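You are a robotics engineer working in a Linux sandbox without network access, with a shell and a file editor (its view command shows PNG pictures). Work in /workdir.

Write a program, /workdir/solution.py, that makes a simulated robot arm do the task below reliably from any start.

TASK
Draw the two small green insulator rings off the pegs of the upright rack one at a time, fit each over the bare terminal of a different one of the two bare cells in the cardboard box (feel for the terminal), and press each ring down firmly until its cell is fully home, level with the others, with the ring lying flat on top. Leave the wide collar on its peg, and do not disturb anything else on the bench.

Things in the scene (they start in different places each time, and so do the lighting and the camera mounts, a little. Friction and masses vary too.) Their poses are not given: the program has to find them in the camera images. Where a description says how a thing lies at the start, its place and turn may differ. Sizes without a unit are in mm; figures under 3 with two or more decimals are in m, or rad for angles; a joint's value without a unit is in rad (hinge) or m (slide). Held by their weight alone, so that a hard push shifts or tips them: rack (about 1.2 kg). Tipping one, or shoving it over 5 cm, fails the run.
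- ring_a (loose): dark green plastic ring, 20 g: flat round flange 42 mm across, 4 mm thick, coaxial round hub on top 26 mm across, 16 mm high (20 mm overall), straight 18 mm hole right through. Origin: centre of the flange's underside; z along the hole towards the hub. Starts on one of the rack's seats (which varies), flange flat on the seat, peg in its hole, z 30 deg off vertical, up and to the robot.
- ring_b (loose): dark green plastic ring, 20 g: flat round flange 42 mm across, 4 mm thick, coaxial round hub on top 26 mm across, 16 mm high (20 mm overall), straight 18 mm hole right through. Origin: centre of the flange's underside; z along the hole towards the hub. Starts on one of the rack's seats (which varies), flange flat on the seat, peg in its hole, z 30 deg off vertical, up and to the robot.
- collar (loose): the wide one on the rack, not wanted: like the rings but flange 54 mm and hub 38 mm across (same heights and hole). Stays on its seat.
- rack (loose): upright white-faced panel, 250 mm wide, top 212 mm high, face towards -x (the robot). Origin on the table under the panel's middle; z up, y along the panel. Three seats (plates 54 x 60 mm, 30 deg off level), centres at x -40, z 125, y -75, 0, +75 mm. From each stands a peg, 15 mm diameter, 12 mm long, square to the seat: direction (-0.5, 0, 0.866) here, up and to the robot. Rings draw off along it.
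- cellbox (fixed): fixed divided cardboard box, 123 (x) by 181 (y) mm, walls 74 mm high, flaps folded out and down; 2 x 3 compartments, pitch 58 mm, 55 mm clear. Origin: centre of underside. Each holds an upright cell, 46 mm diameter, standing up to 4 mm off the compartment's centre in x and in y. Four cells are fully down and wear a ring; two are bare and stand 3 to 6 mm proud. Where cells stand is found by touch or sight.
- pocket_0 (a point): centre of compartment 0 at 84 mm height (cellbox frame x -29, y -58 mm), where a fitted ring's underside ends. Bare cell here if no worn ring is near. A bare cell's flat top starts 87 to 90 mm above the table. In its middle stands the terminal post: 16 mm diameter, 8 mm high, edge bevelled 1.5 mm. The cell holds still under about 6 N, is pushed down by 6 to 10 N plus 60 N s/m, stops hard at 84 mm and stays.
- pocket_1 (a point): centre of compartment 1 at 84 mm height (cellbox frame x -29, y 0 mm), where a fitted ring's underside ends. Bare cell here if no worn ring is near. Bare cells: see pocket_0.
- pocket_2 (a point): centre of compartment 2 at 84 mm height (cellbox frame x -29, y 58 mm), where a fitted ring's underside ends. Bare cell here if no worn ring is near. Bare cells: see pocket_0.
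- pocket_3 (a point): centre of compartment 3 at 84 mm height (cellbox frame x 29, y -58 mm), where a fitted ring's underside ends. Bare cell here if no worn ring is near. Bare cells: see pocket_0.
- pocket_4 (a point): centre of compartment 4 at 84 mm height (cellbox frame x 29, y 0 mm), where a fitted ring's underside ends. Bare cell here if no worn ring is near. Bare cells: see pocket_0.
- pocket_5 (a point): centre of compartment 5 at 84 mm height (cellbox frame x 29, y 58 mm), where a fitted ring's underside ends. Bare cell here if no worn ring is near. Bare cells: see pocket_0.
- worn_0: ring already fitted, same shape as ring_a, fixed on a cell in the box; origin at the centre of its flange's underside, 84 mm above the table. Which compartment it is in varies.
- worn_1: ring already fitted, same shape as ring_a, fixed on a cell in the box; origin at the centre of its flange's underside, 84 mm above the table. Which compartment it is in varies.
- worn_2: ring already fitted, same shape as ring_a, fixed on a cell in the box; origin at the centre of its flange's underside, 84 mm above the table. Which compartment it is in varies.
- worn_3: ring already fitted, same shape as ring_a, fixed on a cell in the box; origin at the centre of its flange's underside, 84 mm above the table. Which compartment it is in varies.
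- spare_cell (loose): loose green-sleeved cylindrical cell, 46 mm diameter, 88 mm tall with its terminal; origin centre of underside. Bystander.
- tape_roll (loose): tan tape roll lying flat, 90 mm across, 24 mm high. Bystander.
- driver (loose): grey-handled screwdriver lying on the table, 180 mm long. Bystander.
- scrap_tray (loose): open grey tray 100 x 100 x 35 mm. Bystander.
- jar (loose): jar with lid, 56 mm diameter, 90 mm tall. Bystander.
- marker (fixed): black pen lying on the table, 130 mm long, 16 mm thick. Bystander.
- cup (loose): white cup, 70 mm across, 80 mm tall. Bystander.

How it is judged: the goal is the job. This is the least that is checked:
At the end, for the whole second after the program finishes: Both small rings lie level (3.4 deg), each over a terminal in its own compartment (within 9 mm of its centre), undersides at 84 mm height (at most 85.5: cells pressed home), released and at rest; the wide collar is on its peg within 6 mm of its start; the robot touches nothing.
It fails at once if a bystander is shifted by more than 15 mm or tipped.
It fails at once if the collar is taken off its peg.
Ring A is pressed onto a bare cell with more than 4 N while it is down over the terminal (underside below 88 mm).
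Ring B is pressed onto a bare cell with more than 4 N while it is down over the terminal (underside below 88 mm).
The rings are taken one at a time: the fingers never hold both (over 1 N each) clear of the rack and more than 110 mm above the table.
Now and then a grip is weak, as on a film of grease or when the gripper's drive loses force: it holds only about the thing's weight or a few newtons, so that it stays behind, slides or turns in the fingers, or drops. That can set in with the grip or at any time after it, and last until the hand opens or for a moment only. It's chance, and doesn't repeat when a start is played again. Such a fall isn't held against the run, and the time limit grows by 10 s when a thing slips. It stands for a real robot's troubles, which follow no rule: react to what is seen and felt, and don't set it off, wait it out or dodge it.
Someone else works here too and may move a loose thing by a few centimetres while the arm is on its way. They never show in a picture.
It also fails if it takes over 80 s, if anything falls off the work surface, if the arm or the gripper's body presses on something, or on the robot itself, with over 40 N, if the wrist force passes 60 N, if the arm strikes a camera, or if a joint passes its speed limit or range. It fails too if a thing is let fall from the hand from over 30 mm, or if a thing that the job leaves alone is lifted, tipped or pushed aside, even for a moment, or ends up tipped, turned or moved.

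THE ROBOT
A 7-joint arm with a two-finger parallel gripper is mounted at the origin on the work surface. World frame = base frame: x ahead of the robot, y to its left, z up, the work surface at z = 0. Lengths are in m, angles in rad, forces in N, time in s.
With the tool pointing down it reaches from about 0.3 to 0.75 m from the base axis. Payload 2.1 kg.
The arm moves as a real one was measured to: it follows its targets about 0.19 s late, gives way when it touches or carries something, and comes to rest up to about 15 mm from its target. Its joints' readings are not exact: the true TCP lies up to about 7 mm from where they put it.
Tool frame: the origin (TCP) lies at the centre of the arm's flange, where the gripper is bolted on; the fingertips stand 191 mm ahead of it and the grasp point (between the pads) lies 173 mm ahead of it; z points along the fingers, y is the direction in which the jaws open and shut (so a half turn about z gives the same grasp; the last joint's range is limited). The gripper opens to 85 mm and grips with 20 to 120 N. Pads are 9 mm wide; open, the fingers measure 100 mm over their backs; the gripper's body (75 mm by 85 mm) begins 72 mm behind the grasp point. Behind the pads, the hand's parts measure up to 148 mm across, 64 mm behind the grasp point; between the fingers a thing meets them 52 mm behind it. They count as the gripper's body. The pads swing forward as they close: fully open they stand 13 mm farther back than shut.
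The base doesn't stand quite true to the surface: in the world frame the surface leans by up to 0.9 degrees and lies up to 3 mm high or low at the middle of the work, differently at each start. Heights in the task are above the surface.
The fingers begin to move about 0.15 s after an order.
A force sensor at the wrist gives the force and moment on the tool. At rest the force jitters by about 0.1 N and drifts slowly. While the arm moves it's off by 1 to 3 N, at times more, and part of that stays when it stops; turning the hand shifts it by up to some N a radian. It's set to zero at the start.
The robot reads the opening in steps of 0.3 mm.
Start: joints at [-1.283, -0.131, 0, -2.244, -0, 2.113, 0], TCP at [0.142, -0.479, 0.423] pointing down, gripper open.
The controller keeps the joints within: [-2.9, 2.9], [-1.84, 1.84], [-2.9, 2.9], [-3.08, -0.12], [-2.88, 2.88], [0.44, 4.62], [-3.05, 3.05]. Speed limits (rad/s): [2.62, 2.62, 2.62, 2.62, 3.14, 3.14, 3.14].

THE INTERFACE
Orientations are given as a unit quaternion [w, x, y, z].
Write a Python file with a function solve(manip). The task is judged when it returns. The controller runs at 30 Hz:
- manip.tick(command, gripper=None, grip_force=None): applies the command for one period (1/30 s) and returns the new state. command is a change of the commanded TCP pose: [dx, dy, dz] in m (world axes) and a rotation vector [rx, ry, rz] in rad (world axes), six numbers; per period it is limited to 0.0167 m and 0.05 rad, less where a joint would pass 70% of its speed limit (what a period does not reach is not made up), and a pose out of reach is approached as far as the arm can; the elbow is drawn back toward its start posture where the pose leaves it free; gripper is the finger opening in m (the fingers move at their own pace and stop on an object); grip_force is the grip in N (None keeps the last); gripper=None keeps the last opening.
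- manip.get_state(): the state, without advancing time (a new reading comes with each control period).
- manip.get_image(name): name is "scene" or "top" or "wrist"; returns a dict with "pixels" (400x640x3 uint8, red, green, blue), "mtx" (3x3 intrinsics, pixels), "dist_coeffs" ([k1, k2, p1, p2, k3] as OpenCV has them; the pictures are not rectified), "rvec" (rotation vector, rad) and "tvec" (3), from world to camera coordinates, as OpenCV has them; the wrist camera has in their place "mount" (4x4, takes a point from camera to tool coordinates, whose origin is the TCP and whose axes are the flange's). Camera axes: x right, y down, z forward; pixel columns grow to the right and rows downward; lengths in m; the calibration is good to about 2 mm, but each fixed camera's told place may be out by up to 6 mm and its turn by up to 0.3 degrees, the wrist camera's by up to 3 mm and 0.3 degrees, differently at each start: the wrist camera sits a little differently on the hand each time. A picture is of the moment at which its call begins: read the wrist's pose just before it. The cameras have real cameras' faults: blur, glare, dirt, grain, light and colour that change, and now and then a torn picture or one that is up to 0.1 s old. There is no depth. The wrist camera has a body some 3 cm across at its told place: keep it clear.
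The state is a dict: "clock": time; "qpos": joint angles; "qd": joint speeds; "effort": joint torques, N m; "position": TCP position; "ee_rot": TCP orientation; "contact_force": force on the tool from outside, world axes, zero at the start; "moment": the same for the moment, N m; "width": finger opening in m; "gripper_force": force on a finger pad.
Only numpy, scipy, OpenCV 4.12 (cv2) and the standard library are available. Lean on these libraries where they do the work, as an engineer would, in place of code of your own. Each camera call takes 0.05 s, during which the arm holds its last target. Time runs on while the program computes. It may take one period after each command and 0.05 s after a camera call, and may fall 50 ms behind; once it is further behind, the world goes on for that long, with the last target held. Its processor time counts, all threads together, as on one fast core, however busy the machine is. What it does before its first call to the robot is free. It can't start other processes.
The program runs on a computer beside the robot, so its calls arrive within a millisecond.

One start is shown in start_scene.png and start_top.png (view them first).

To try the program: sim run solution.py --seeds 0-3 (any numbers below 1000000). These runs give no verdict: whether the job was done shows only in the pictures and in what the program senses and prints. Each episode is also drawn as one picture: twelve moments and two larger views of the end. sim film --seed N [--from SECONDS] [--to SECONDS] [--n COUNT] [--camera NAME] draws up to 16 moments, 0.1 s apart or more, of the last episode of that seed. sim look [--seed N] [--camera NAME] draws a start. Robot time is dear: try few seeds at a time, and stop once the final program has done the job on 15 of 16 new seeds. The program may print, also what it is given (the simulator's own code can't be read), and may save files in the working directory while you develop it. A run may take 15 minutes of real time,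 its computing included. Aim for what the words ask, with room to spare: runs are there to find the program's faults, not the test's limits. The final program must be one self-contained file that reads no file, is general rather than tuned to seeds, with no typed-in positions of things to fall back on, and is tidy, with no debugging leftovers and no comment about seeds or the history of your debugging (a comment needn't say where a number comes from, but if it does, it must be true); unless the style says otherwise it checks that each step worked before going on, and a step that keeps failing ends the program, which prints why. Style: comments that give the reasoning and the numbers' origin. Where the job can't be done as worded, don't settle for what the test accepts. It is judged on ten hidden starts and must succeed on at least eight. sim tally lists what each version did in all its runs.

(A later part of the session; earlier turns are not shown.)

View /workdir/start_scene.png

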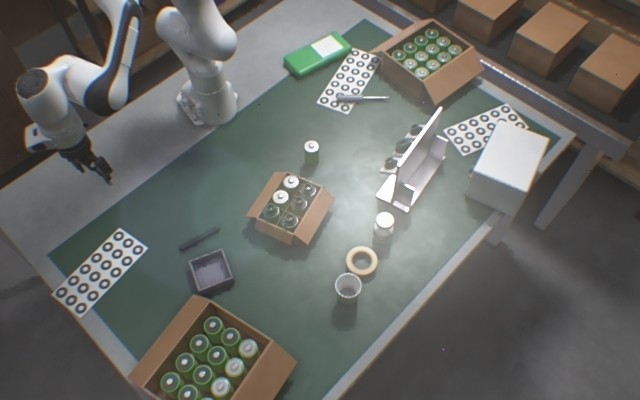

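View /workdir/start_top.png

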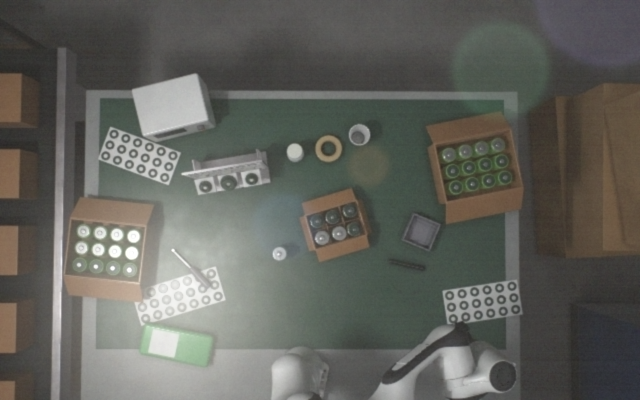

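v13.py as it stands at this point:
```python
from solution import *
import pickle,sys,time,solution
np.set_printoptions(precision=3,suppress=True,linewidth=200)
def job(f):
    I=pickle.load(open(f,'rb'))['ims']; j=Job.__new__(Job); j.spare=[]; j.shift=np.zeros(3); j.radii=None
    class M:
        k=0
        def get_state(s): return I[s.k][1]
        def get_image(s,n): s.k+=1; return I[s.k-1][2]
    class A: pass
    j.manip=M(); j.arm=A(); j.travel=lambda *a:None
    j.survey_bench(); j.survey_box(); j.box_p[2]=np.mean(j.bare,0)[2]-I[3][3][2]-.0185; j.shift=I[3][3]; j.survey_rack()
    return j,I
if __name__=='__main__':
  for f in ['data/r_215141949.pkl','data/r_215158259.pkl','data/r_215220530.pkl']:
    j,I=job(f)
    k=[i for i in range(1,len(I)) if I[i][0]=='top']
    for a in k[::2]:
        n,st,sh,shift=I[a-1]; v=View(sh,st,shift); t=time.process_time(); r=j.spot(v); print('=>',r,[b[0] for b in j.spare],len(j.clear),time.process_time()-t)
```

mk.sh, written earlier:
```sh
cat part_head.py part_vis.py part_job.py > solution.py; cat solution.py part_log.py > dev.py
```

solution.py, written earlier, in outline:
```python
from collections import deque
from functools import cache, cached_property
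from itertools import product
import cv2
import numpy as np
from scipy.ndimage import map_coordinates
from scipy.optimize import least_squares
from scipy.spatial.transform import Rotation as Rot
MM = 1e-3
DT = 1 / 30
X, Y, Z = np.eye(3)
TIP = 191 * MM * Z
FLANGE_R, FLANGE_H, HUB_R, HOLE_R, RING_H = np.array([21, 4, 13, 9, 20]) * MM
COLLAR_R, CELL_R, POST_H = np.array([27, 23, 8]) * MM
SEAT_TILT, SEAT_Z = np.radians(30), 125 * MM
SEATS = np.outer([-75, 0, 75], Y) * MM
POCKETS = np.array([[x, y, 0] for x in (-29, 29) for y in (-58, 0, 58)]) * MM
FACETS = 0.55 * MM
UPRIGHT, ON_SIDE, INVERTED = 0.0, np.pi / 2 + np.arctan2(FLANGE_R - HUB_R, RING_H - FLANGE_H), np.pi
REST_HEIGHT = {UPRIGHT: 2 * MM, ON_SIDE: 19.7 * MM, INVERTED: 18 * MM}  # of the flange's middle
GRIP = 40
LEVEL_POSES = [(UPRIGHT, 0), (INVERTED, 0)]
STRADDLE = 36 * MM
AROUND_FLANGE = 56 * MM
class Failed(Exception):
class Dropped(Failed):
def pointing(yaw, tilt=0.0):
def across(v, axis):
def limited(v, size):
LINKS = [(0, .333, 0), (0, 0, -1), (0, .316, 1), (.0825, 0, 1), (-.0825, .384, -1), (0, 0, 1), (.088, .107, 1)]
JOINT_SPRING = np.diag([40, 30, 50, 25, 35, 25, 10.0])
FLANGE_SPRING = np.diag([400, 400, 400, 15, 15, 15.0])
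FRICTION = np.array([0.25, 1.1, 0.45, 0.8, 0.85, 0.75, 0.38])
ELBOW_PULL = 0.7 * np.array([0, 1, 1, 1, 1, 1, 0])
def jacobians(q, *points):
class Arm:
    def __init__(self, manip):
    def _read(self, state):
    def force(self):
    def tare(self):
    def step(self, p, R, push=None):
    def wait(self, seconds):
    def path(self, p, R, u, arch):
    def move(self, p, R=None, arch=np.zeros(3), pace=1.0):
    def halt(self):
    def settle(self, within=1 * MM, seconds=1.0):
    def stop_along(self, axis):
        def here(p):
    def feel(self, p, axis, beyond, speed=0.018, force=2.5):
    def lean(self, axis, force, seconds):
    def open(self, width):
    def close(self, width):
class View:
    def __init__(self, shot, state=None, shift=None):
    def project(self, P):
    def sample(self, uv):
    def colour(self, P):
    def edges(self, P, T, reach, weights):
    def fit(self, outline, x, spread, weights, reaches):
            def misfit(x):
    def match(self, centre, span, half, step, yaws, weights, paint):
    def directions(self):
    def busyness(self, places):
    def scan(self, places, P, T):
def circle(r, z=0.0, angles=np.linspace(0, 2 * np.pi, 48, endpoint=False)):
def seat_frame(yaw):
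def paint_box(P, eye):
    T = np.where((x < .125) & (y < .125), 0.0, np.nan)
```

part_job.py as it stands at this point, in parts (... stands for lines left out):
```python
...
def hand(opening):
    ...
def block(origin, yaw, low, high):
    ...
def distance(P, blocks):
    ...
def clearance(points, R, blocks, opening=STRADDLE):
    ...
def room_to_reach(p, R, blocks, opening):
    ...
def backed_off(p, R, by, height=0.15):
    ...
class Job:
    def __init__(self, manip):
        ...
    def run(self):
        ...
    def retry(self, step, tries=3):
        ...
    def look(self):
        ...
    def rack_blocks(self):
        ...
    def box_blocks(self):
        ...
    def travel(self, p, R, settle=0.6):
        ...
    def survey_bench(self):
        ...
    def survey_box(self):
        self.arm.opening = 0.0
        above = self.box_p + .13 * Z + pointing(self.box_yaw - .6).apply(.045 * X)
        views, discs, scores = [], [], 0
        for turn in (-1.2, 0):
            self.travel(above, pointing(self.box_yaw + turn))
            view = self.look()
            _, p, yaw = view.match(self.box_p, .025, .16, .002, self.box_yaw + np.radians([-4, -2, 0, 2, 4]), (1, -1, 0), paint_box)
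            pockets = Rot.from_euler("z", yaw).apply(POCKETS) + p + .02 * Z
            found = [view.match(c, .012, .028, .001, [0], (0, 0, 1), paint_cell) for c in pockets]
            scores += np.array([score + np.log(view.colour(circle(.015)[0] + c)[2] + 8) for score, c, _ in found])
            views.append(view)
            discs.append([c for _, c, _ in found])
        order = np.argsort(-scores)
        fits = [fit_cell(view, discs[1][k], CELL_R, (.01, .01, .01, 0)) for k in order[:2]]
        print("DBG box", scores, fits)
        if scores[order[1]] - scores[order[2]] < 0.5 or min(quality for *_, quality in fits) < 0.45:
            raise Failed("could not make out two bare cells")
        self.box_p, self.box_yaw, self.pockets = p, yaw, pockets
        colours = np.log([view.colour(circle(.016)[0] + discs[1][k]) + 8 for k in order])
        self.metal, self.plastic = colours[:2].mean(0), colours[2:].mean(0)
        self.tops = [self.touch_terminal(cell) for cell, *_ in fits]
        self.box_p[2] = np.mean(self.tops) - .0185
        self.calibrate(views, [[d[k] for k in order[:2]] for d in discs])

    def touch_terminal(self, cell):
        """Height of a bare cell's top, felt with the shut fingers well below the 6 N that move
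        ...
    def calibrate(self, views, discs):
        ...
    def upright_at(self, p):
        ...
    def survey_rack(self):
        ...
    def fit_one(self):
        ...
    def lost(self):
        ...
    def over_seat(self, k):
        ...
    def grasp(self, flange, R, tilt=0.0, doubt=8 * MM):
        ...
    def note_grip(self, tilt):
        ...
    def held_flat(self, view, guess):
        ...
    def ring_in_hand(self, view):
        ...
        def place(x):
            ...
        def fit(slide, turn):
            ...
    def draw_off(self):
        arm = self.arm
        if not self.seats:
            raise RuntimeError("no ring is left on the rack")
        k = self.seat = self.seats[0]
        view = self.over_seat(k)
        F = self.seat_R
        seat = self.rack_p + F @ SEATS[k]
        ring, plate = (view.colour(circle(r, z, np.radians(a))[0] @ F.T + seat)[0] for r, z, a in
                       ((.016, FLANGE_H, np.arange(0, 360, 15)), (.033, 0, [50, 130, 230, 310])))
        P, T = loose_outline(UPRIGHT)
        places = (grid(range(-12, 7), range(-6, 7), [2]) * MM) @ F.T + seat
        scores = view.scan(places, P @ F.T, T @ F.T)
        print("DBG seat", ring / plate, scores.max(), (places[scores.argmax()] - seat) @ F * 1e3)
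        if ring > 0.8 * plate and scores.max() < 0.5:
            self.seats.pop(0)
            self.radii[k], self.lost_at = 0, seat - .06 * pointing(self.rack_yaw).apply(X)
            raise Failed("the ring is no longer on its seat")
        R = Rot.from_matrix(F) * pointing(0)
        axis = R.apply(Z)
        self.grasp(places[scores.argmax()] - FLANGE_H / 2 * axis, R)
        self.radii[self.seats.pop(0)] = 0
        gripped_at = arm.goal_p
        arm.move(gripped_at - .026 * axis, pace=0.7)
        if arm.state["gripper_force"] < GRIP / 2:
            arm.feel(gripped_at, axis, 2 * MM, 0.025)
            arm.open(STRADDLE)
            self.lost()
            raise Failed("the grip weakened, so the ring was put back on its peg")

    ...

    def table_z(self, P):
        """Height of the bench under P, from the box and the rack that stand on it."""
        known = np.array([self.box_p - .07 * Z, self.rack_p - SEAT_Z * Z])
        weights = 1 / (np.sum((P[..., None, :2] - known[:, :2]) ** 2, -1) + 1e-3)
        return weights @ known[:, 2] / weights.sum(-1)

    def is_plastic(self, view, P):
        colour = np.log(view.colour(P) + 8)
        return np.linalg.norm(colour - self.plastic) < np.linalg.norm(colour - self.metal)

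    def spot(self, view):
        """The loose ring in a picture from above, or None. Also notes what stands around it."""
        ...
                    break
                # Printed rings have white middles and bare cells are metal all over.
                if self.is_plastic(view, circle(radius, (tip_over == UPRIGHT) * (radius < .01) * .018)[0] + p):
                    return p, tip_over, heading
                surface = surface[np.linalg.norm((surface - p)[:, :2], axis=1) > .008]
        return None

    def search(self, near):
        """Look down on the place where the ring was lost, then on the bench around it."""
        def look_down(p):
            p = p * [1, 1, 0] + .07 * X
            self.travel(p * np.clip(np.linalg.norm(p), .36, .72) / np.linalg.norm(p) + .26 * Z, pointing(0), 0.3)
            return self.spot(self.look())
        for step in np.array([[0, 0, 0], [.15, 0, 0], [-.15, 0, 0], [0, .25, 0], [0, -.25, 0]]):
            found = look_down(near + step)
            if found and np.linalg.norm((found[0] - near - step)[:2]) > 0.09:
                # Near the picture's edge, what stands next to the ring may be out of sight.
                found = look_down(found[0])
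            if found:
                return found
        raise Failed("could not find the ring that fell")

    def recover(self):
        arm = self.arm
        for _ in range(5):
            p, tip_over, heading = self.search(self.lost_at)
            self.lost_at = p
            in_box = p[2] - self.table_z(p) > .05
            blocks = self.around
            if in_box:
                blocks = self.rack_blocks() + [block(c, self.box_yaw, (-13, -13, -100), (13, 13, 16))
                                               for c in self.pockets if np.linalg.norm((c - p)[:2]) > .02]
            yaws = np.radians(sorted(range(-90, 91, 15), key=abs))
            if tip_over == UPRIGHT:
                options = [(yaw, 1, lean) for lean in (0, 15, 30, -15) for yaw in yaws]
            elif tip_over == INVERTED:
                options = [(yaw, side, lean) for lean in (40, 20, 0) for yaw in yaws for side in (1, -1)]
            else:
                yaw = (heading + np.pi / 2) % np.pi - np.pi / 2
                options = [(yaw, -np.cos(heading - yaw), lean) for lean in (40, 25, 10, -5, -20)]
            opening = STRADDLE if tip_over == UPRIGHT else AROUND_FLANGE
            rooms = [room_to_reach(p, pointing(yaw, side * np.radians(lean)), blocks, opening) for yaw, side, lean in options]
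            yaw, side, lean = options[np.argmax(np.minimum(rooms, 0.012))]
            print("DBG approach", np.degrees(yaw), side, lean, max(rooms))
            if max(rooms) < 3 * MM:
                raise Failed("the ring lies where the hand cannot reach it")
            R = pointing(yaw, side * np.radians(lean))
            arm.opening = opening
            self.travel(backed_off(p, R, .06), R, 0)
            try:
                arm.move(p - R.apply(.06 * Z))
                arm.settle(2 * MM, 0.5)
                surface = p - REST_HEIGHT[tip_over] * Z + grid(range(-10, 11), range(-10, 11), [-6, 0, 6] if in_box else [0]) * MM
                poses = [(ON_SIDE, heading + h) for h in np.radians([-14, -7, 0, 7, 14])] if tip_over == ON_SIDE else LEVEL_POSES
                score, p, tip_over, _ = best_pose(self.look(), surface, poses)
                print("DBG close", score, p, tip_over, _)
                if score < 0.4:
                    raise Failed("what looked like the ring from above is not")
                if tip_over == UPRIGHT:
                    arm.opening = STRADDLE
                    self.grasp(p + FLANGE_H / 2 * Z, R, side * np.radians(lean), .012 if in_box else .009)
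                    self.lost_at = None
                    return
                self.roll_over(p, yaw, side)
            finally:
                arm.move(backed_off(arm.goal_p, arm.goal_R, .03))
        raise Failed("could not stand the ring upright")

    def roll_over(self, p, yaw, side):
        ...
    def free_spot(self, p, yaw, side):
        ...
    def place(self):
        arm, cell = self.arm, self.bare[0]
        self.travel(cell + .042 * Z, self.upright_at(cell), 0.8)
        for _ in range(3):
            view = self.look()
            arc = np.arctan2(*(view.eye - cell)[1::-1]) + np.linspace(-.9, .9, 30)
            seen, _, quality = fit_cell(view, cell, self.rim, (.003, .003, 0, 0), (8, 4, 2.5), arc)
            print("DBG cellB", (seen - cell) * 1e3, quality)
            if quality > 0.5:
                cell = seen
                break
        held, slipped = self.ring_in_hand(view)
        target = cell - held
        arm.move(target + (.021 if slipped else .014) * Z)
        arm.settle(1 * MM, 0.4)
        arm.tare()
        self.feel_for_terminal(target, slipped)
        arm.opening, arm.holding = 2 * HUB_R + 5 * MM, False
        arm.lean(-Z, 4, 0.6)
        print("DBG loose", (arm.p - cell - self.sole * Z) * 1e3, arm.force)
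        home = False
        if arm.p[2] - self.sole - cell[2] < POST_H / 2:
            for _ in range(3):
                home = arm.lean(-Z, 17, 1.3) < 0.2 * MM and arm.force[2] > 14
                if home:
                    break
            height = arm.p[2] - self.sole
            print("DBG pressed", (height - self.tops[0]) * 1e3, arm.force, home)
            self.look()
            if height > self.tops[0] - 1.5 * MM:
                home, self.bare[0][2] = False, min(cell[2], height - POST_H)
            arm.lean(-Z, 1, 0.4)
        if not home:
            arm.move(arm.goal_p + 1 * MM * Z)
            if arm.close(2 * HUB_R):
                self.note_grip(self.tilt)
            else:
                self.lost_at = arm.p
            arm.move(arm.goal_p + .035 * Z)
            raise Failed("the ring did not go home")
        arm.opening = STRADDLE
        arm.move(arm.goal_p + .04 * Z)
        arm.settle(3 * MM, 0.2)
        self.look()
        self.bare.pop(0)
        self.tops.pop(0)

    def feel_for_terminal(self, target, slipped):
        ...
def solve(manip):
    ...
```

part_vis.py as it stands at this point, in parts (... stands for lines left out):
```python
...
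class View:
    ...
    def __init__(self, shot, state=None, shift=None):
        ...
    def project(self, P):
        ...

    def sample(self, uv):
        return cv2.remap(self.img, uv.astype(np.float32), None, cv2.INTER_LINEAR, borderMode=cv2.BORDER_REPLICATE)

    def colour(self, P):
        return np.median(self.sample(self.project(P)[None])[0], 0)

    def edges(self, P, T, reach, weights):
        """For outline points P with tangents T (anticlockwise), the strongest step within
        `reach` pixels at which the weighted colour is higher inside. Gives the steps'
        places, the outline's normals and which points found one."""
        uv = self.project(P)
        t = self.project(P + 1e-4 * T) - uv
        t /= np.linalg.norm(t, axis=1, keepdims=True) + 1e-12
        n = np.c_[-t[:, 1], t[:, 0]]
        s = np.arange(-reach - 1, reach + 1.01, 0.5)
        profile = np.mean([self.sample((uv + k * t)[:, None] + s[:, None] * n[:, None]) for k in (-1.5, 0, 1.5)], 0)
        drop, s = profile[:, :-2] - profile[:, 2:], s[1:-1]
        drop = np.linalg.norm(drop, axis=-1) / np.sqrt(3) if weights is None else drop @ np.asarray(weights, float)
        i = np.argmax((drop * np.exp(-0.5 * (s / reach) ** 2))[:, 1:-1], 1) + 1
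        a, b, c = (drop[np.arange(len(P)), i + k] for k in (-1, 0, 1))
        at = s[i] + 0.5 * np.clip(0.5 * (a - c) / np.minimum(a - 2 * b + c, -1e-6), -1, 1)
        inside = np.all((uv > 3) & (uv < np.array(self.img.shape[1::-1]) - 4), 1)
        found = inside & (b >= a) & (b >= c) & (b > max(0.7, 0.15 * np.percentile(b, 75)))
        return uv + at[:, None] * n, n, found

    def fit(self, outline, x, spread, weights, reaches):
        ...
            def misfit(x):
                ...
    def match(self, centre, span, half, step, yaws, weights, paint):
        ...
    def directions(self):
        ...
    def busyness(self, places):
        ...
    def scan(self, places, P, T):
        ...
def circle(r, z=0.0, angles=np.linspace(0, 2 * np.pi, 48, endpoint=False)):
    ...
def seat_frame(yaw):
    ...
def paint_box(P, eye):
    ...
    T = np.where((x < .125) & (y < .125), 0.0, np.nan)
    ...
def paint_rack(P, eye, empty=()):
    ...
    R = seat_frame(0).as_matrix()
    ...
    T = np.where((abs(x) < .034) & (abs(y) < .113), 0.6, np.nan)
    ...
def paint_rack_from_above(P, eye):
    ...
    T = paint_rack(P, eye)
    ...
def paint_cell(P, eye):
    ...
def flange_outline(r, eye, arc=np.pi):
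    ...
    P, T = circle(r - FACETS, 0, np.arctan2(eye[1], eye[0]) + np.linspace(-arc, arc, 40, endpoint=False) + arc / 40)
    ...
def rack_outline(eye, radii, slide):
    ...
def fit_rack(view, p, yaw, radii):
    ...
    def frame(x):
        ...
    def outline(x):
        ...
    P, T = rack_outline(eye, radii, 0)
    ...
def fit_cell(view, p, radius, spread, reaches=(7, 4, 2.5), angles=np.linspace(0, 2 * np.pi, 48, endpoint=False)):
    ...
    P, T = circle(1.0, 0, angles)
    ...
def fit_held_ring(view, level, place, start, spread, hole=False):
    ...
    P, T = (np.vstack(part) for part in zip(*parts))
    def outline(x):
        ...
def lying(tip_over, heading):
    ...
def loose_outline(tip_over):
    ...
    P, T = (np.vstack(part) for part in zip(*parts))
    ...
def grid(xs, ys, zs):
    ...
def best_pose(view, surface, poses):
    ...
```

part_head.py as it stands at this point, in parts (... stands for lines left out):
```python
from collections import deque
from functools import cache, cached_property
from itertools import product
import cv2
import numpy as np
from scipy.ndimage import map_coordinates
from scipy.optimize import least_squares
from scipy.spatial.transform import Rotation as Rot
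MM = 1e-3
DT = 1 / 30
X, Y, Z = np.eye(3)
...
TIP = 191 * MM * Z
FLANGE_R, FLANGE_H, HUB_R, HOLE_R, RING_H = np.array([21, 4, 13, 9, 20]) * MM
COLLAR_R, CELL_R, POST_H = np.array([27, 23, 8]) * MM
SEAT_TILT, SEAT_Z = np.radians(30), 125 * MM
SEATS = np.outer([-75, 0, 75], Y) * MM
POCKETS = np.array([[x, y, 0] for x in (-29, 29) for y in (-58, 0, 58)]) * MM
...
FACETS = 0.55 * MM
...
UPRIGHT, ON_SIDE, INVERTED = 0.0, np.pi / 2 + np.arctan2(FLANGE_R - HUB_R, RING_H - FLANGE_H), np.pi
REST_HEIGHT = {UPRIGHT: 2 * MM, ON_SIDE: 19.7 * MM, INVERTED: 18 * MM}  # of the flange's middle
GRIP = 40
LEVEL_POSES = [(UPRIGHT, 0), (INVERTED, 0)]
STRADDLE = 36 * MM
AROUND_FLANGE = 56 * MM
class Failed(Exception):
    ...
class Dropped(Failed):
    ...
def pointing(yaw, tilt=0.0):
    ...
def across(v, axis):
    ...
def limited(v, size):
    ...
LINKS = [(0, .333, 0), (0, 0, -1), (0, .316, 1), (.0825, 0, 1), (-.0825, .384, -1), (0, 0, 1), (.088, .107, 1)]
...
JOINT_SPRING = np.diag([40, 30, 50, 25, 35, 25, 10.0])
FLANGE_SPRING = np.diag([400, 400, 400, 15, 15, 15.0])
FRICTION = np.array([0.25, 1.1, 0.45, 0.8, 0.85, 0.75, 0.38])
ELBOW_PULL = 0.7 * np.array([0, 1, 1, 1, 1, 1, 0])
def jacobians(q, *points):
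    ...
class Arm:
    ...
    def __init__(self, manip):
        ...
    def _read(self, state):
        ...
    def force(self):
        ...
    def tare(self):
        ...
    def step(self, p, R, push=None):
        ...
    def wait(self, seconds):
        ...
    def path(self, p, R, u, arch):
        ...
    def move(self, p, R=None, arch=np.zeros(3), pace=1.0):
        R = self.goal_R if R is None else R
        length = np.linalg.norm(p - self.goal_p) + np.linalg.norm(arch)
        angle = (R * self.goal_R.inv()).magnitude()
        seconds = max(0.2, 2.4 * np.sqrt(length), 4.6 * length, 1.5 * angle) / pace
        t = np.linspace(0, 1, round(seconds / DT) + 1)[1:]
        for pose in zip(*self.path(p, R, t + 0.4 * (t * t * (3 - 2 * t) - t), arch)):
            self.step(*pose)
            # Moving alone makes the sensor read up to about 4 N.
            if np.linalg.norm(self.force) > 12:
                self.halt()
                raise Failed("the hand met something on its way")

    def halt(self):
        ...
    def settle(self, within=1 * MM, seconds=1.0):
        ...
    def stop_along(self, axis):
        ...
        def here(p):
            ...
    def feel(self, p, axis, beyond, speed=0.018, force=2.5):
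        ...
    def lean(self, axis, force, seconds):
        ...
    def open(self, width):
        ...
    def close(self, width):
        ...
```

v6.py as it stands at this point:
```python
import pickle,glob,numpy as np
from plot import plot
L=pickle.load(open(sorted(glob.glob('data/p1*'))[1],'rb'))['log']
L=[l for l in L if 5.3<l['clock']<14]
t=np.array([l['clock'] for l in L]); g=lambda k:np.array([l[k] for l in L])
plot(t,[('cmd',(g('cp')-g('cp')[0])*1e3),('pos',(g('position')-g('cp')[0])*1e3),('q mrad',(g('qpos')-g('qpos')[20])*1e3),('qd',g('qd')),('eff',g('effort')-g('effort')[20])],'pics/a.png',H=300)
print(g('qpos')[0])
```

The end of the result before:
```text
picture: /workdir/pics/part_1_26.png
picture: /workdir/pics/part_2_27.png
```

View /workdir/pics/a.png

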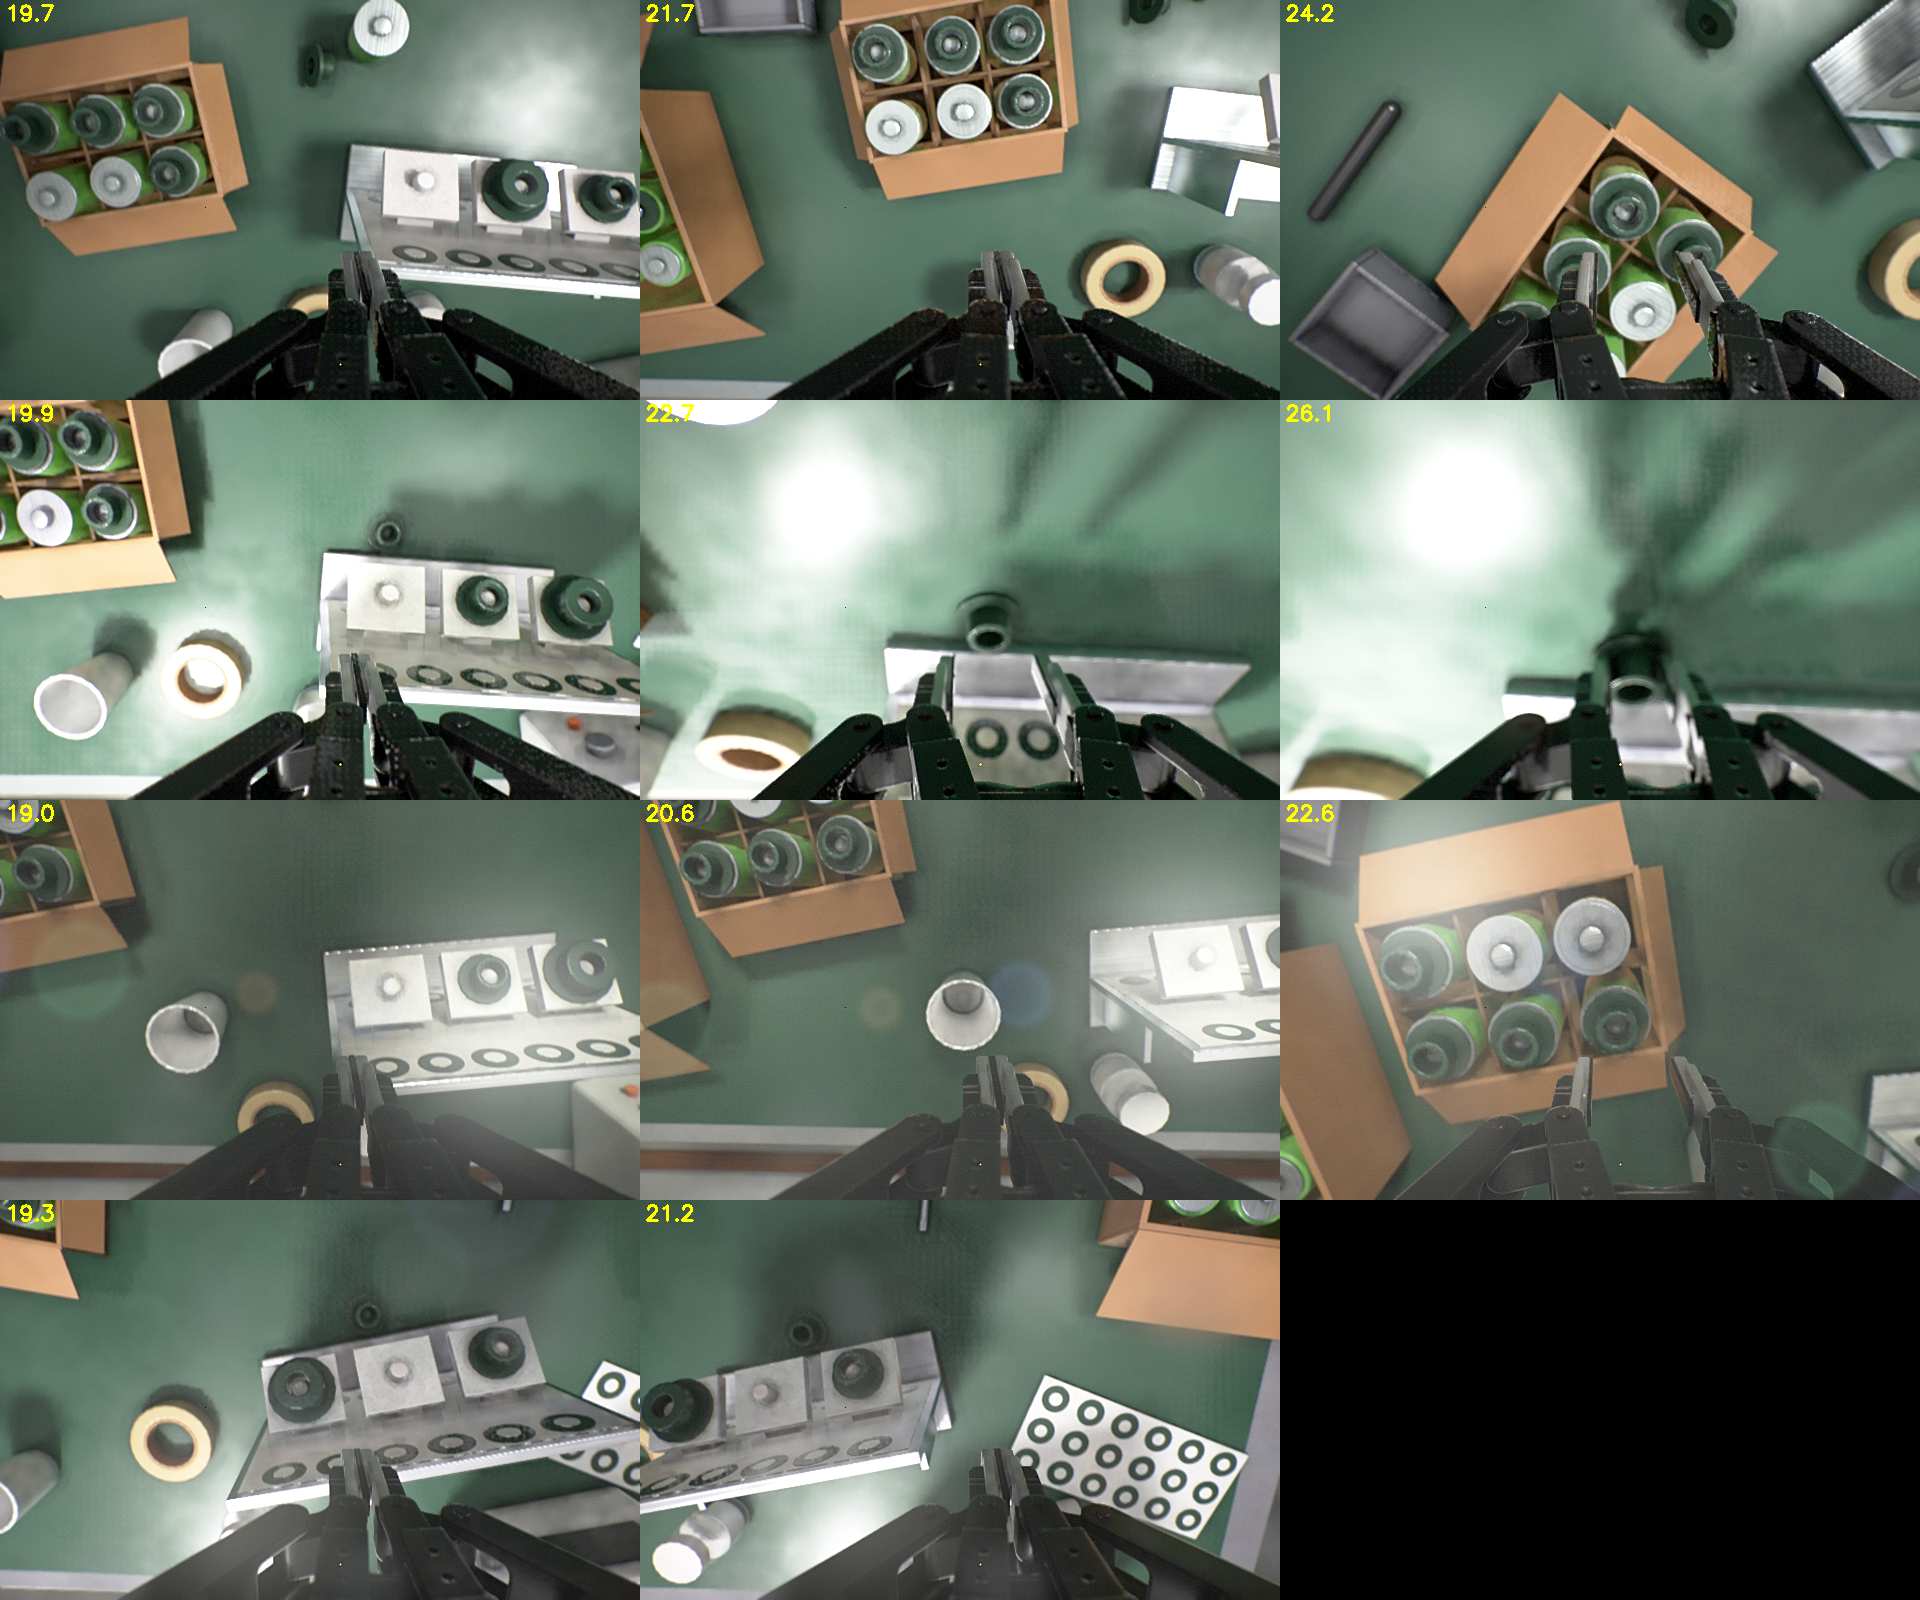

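```bash
cd /workdir; python3 - <<'E'
s=open('part_job.py').read()
s=s.replace('''        colours = np.log([view.colour(circle(.016)[0] + discs[1][k]) + 8 for k in order])
        self.metal, self.plastic = colours[:2].mean(0), colours[2:].mean(0)
''','''        greens = np.median(view.greenness(np.array(discs[1])[order], circle(.016)[0]), 1)
        self.green = 0.7 * greens[:2].mean() + 0.3 * greens[2:].mean()
''')
s=s.replace('''        self.calibrate(views, [[d[k] for k in order[:2]] for d in discs])
''','''        self.calibrate(views, [[d[k] for k in order[:2]] for d in discs])
        nearby = grid(range(-9, 10), range(-9, 10), [0]) * MM + (self.box_p[2] + .014) * Z
        self.fitted = [best_pose(view, pockets[k] * [1, 1, 0] + nearby, LEVEL_POSES[:1])[1] for k in order[2:]]
''')
s=s.replace("self.box_p, self.box_yaw, self.pockets = p, yaw, pockets","self.box_p, self.box_yaw = p, yaw")
s=s.replace("        self.bare.pop(0)\n","        self.fitted.append(self.bare.pop(0))\n")
s=s.replace("for c in self.pockets if np.linalg.norm((c - p)[:2]) > .02]","for c in self.fitted + self.bare if np.linalg.norm((c - p)[:2]) > .015]").replace("block(c, self.box_yaw, (-13, -13, -100), (13, 13, 16))","block(np.r_[c[:2], self.box_p[2]], self.box_yaw, (-12, -12, 0), (12, 12, 34))")
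a=s.index("    def is_plastic"); b=s.index("    def search")
s=s[:a]+'''    def note_surroundings(self, view, table):
        """Note what the hand must keep clear of. The spare cell tips easily, so it is looked for."""
        self.around = self.rack_blocks() + self.box_blocks()
        tops = table + .08 * Z
        tops = tops[(view.busyness(tops) > 0.05) & (distance(tops, self.around) > 0.03)]
        scores = view.scan(tops, *circle(CELL_R, 0, np.linspace(0, 2 * np.pi, 24, endpoint=False)))
        if scores.max(initial=0) > 0.75:
            self.spare = [block(tops[scores.argmax()], 0, (-22, -22, -100), (22, 22, 8))]
        self.around += self.spare
        self.clutter = table[view.busyness(table + .01 * Z) > 0.06]

    def spot(self, view):
        """(Flange centre, tip-over, heading) of the loose ring in a picture from above, or None."""
        table = grid(np.arange(-.24, .08, .002), np.arange(-.3, .3, .002), [0]) + view.tip * [1, 1, 0]
        table[:, 2] = self.table_z(table)
        self.note_surroundings(view, table)
        table = self.clutter[np.linalg.norm((self.clutter - self.lost_at)[:, :2], axis=1) < .35]
        # Other round things on the bench, printed rings included, are not green all over.
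        band = circle(.0155, 0, np.arange(8) * np.pi / 4)[0]
        table = table[np.mean(view.greenness(table + .012 * Z, np.vstack([band, band / 3])) > self.green, 1) > 0.9]
        rays = table[:, None] + (view.eye - table)[:, None] * np.linspace(.03, .5, 12)[:, None]
        table = table[distance(rays, self.around).min(1) > 2 * MM]
        found = [best_pose(view, table, LEVEL_POSES + [(ON_SIDE, h) for h in np.radians(np.arange(0, 360, 20))])]
        if distance(self.lost_at * [1, 1, 0], self.box_blocks()) < .04:
            box = Rot.from_euler("z", self.box_yaw).apply(grid(range(-64, 65, 2), range(-92, 93, 2), [17, 27]) * MM) + self.box_p
            box = box[np.mean(view.greenness(box + FLANGE_H * Z, band) > self.green, 1) > 0.8]
            # A place is ruled out if the line of sight to it passes a ring that is fitted.
            sight = (box - view.eye) / np.linalg.norm(box - view.eye, axis=1, keepdims=True)
            box = box[np.linalg.norm(np.cross(np.array(self.fitted)[:, None] - view.eye, sight), axis=-1).min(0) > .016]
            found.append(best_pose(view, box, LEVEL_POSES[:1]))
        print("DBG spot", len(table), found)
        score, *pose = max(found, key=lambda f: f[0])
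        # Shadows on the bare mat score up to about 0.4.
        return pose if score > 0.48 else None

'''+s[b:]
s=s.replace('''            p = p * [1, 1, 0] + .07 * X
''','''            p = p * [1, 1, 0] + .05 * X
''').replace("[[0, 0, 0], [.15, 0, 0], [-.15, 0, 0], [0, .25, 0], [0, -.25, 0]]","[[0, 0, 0], [-.15, 0, 0], [0, .2, 0], [0, -.2, 0], [.15, 0, 0]]")
s=s.replace("seat - .06 * pointing","seat - .08 * pointing")
open('part_job.py','w').write(s)
s=open('part_vis.py').read()
s=s.replace('''    def edges(self''','''    def greenness(self, places, P):
        """Log of green over red at the points P around each of `places`."""
        u, v = np.moveaxis(self.project(places[:, None] + P), -1, 0)
        ratio = np.log((self.img[..., 1] + 8) / (self.img[..., 0] + 8))
        return map_coordinates(cv2.GaussianBlur(ratio, (0, 0), 1.5), [v, u], order=1, cval=-1)

    def edges(self''')
open('part_vis.py','w').write(s)
s=open('part_head.py').read()
s=s.replace('''                self.halt()
                raise Failed("the hand met''','''                self.goal_p, self.goal_R = self.p - limited(p - self.p, 0.015), self.R
                self.wait(0.5)
                raise Failed("the hand met''')
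open('part_head.py','w').write(s)
E
sh mk.sh; cat > v13.py <<'E'
from solution import *
import pickle,sys,time,solution,builtins
np.set_printoptions(precision=3,suppress=True,linewidth=200)
def job(f):
    d=pickle.load(open(f,'rb'));I=d['ims']; j=Job.__new__(Job); j.spare=[]; j.shift=I[1][3]; j.radii=None; j.tilt=0
    class M:
        k=0
        def get_state(s): return I[s.k][1]
        def get_image(s,n): s.k+=1; return I[s.k-1][2]
    class A: pass
    tips=[l['position']+Rot.from_quat(l['ee_rot'],scalar_first=True).apply(TIP) for l in d['log'] if l['clock']<I[3][1]['clock']]
    j.manip=M(); j.arm=A(); j.travel=lambda *a:None; j.touch_terminal=lambda c:min(t[2] for t in tips if np.linalg.norm((t-c)[:2])<.01)-.008
    solution.print=lambda *a:None
    j.survey_bench(); j.survey_box(); j.survey_rack(); del solution.print
    return j,I
if __name__=='__main__':
  out=[]
  for f in sys.argv[1:]:
    j,I=job(f); print(f)
    for n,st,sh,shift in I[4:]:
        if n!='wrist': continue
        v=View(sh,st,shift)
        if v.tip[2]<.24: continue
        j.lost_at=v.tip-.04*X
        t=time.process_time(); r=j.spot(v); print('=>',r,[b[0] for b in j.spare],round(time.process_time()-t,2))
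        im=sh['pixels'][...,::-1].copy()
        if r:
            for u in v.project(lying(*r[1:]).apply(loose_outline(r[1])[0])+r[0]): cv2.circle(im,tuple(np.round(u).astype(int)),1,(0,0,255),-1)
        out.append(im)
  out+=[out[0]*0]*(-len(out)%4); cv2.imwrite('pics/a.png',cv2.resize(np.vstack([np.hstack(out[i:i+4]) for i in range(0,len(out),4)]),None,fx=.8,fy=.8,interpolation=cv2.INTER_AREA))
E
OMP_NUM_THREADS=1 python3 v13.py data/r_215141949.pkl data/r_215158259.pkl data/r_215220530.pkl data/r_216145363.pkl data/r_216187367.pkl data/r_216140314.pkl data/r_216145458.pkl data/r_215631176.pkl | sed 's/np.float..//g; s/array//g'
```

View /workdir/pics/a.png

```text
data/r_215141949.pkl
DBG spot 6598 [((0.6285274884617554), ([0.521, 0.238, 0.003]), 0.0, 0)]
=> [([0.521, 0.238, 0.003]), 0.0, 0] [([0.411, 0.046, 0.082])] 1.19
DBG spot 6589 [((0.7280740371230686), ([0.525, 0.233, 0.003]), 0.0, 0)]
=> [([0.525, 0.233, 0.003]), 0.0, 0] [([0.413, 0.041, 0.082])] 1.18
data/r_215158259.pkl
DBG spot 4543 [((0.6790559563559602), ([ 0.365, -0.042,  0.008]), 0.0, 0), ((0.2751567075223639), ([ 0.482, -0.322,  0.105]), 0.0, 0)]
=> [([ 0.365, -0.042,  0.008]), 0.0, 0] [] 0.8
DBG spot 5153 [((0.6585358237400355), ([0.569, 0.112, 0.009]), 0.0, 0)]
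=> [([0.569, 0.112, 0.009]), 0.0, 0] [] 0.9
data/r_215220530.pkl
DBG spot 3685 [((0.7943735529894097), ([0.492, 0.058, 0.025]), 3.141592653589793, 0)]
=> [([0.492, 0.058, 0.025]), 3.141592653589793, 0] [([0.438, 0.034, 0.087])] 0.72
DBG spot 2910 [((0.44710742784038565), ([ 0.609, -0.   ,  0.026]), (2.0344439357957027), (4.537856055185257)), ((0.658886394734077), ([ 0.541, -0.184,  0.093]), 0.0, 0)]
=> [([ 0.541, -0.184,  0.093]), 0.0, 0] [([0.438, 0.034, 0.087])] 0.52
data/r_216145363.pkl
DBG spot 2904 [((0.4068981696866897), ([ 0.464, -0.024,  0.025]), (2.0344439357957027), (1.3962634015954636))]
=> None [([0.44 , 0.034, 0.086])] 0.45
DBG spot 5445 [((0.4296455984994605), ([0.714, 0.063, 0.025]), (2.0344439357957027), (3.490658503988659)), (0, None, None, None)]
=> None [([0.44 , 0.034, 0.086])] 1.03
data/r_216187367.pkl
DBG spot 3954 [((0.6457778102578827), ([0.612, 0.125, 0.01 ]), 0.0, 0)]
=> [([0.612, 0.125, 0.01 ]), 0.0, 0] [] 0.63
data/r_216140314.pkl
DBG spot 2625 [((0.3529364208072421), ([ 0.639, -0.205,  0.022]), 3.141592653589793, 0)]
=> None [] 0.43
DBG spot 3365 [((0.2860650755952764), ([ 0.773, -0.429,  0.023]), (2.0344439357957027), (1.0471975511965976))]
=> None [([ 0.733, -0.143,  0.083])] 0.58
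data/r_216145458.pkl
DBG spot 3678 [((0.5692995500424697), ([0.584, 0.205, 0.011]), 0.0, 0)]
=> [([0.584, 0.205, 0.011]), 0.0, 0] [([0.7  , 0.017, 0.087])] 0.6
DBG spot 4131 [((0.6088889297204138), ([0.579, 0.208, 0.011]), 0.0, 0)]
=> [([0.579, 0.208, 0.011]), 0.0, 0] [([0.7  , 0.017, 0.087])] 0.75
data/r_215631176.pkl
DBG spot 6659 [((0.6858117246523295), ([0.517, 0.193, 0.003]), 0.0, 0)]
=> [([0.517, 0.193, 0.003]), 0.0, 0] [] 1.26
DBG spot 4546 [((0.7388581218675613), ([ 0.489, -0.09 ,  0.004]), 0.0, 0), ((0.799256896426157), ([ 0.532, -0.224,  0.102]), 0.0, 0)]
=> [([ 0.532, -0.224,  0.102]), 0.0, 0] [] 0.8
```

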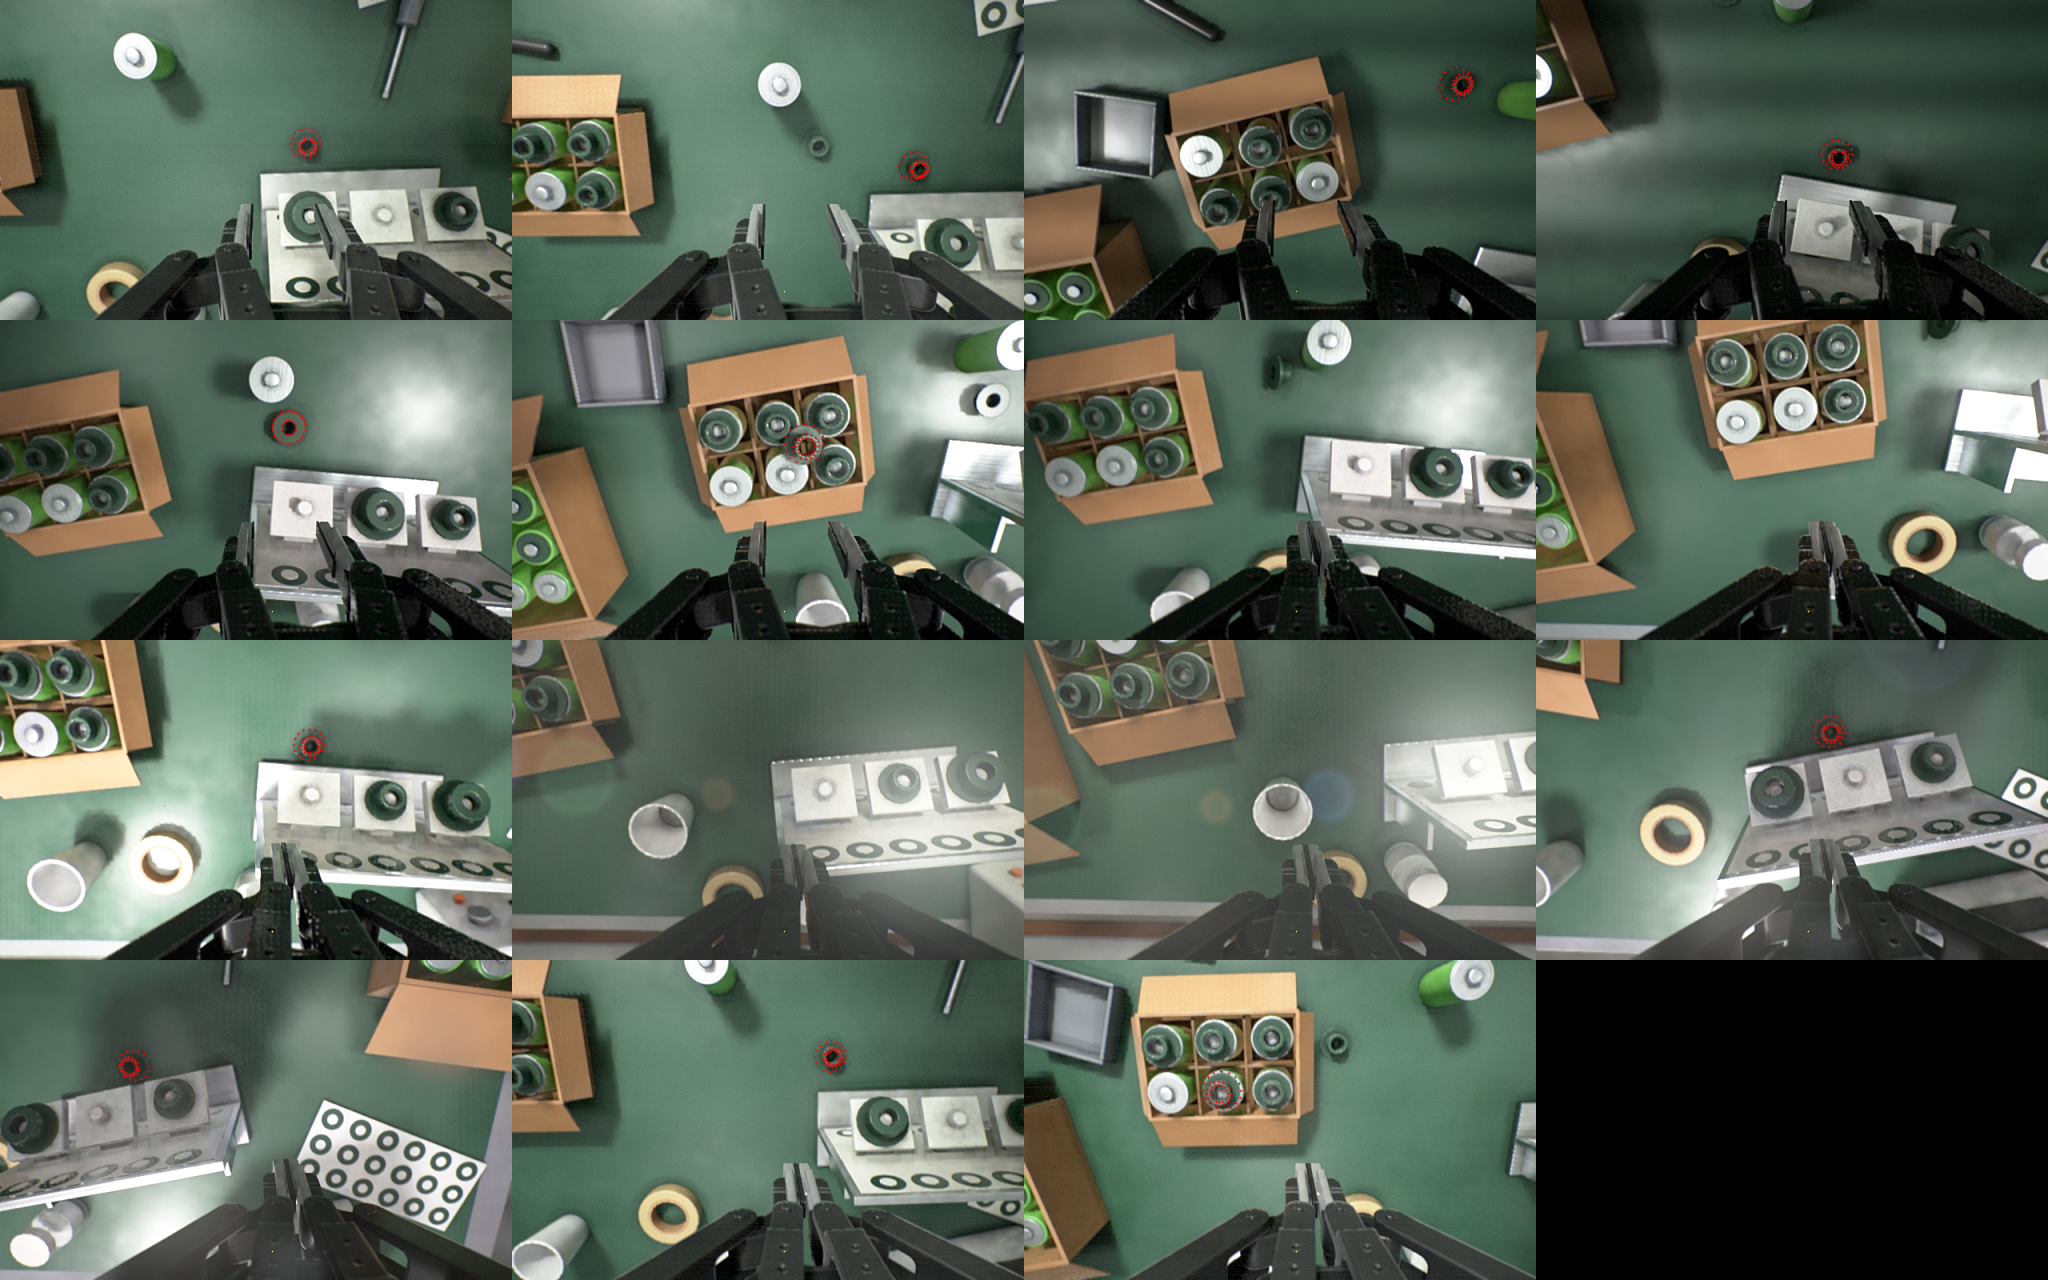

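```bash
cd /workdir; cat > v16.py <<'E'
from v13 import *
j,I=job('data/r_216145363.pkl'); out=[]
for n,st,sh,shift in [i for i in I if i[1]['clock']>19][:3]:
    v=View(sh,st,shift); G=grid(np.arange(.44,.49,.001),np.arange(-.05,0,.001),[.005])
    r=best_pose(v,G,[(ON_SIDE,h) for h in np.radians(np.arange(0,360,10))]); print(r)
    c=np.clip(v.project(r[1]).astype(int),[45,45],[590,350]); a=cv2.resize((np.clip(sh['pixels'][c[1]-45:c[1]+45,c[0]-45:c[0]+45,::-1]*1.8,0,255)).astype(np.uint8),None,fx=6,fy=6,interpolation=cv2.INTER_CUBIC); b=a.copy()
    for u in v.project(lying(*r[2:]).apply(loose_outline(r[2])[0])+r[1]): cv2.circle(b,tuple(np.round((u-c+45)*6+2.5).astype(int)),2,(0,0,255),-1)
    out.append(np.vstack([a,b]))
cv2.imwrite('pics/a.png',np.hstack(out))
E
python3 v16.py
```

View /workdir/pics/a.png

```text
(np.float64(0.512892569052137), array([ 0.465, -0.024,  0.025]), np.float64(2.0344439357957027), np.float64(1.5707963267948966))
(np.float64(0.3626475072689067), array([ 0.476, -0.033,  0.025]), np.float64(2.0344439357957027), np.float64(1.9198621771937625))
(np.float64(0.47783783099508376), array([ 0.468, -0.027,  0.025]), np.float64(2.0344439357957027), np.float64(1.5707963267948966))
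```

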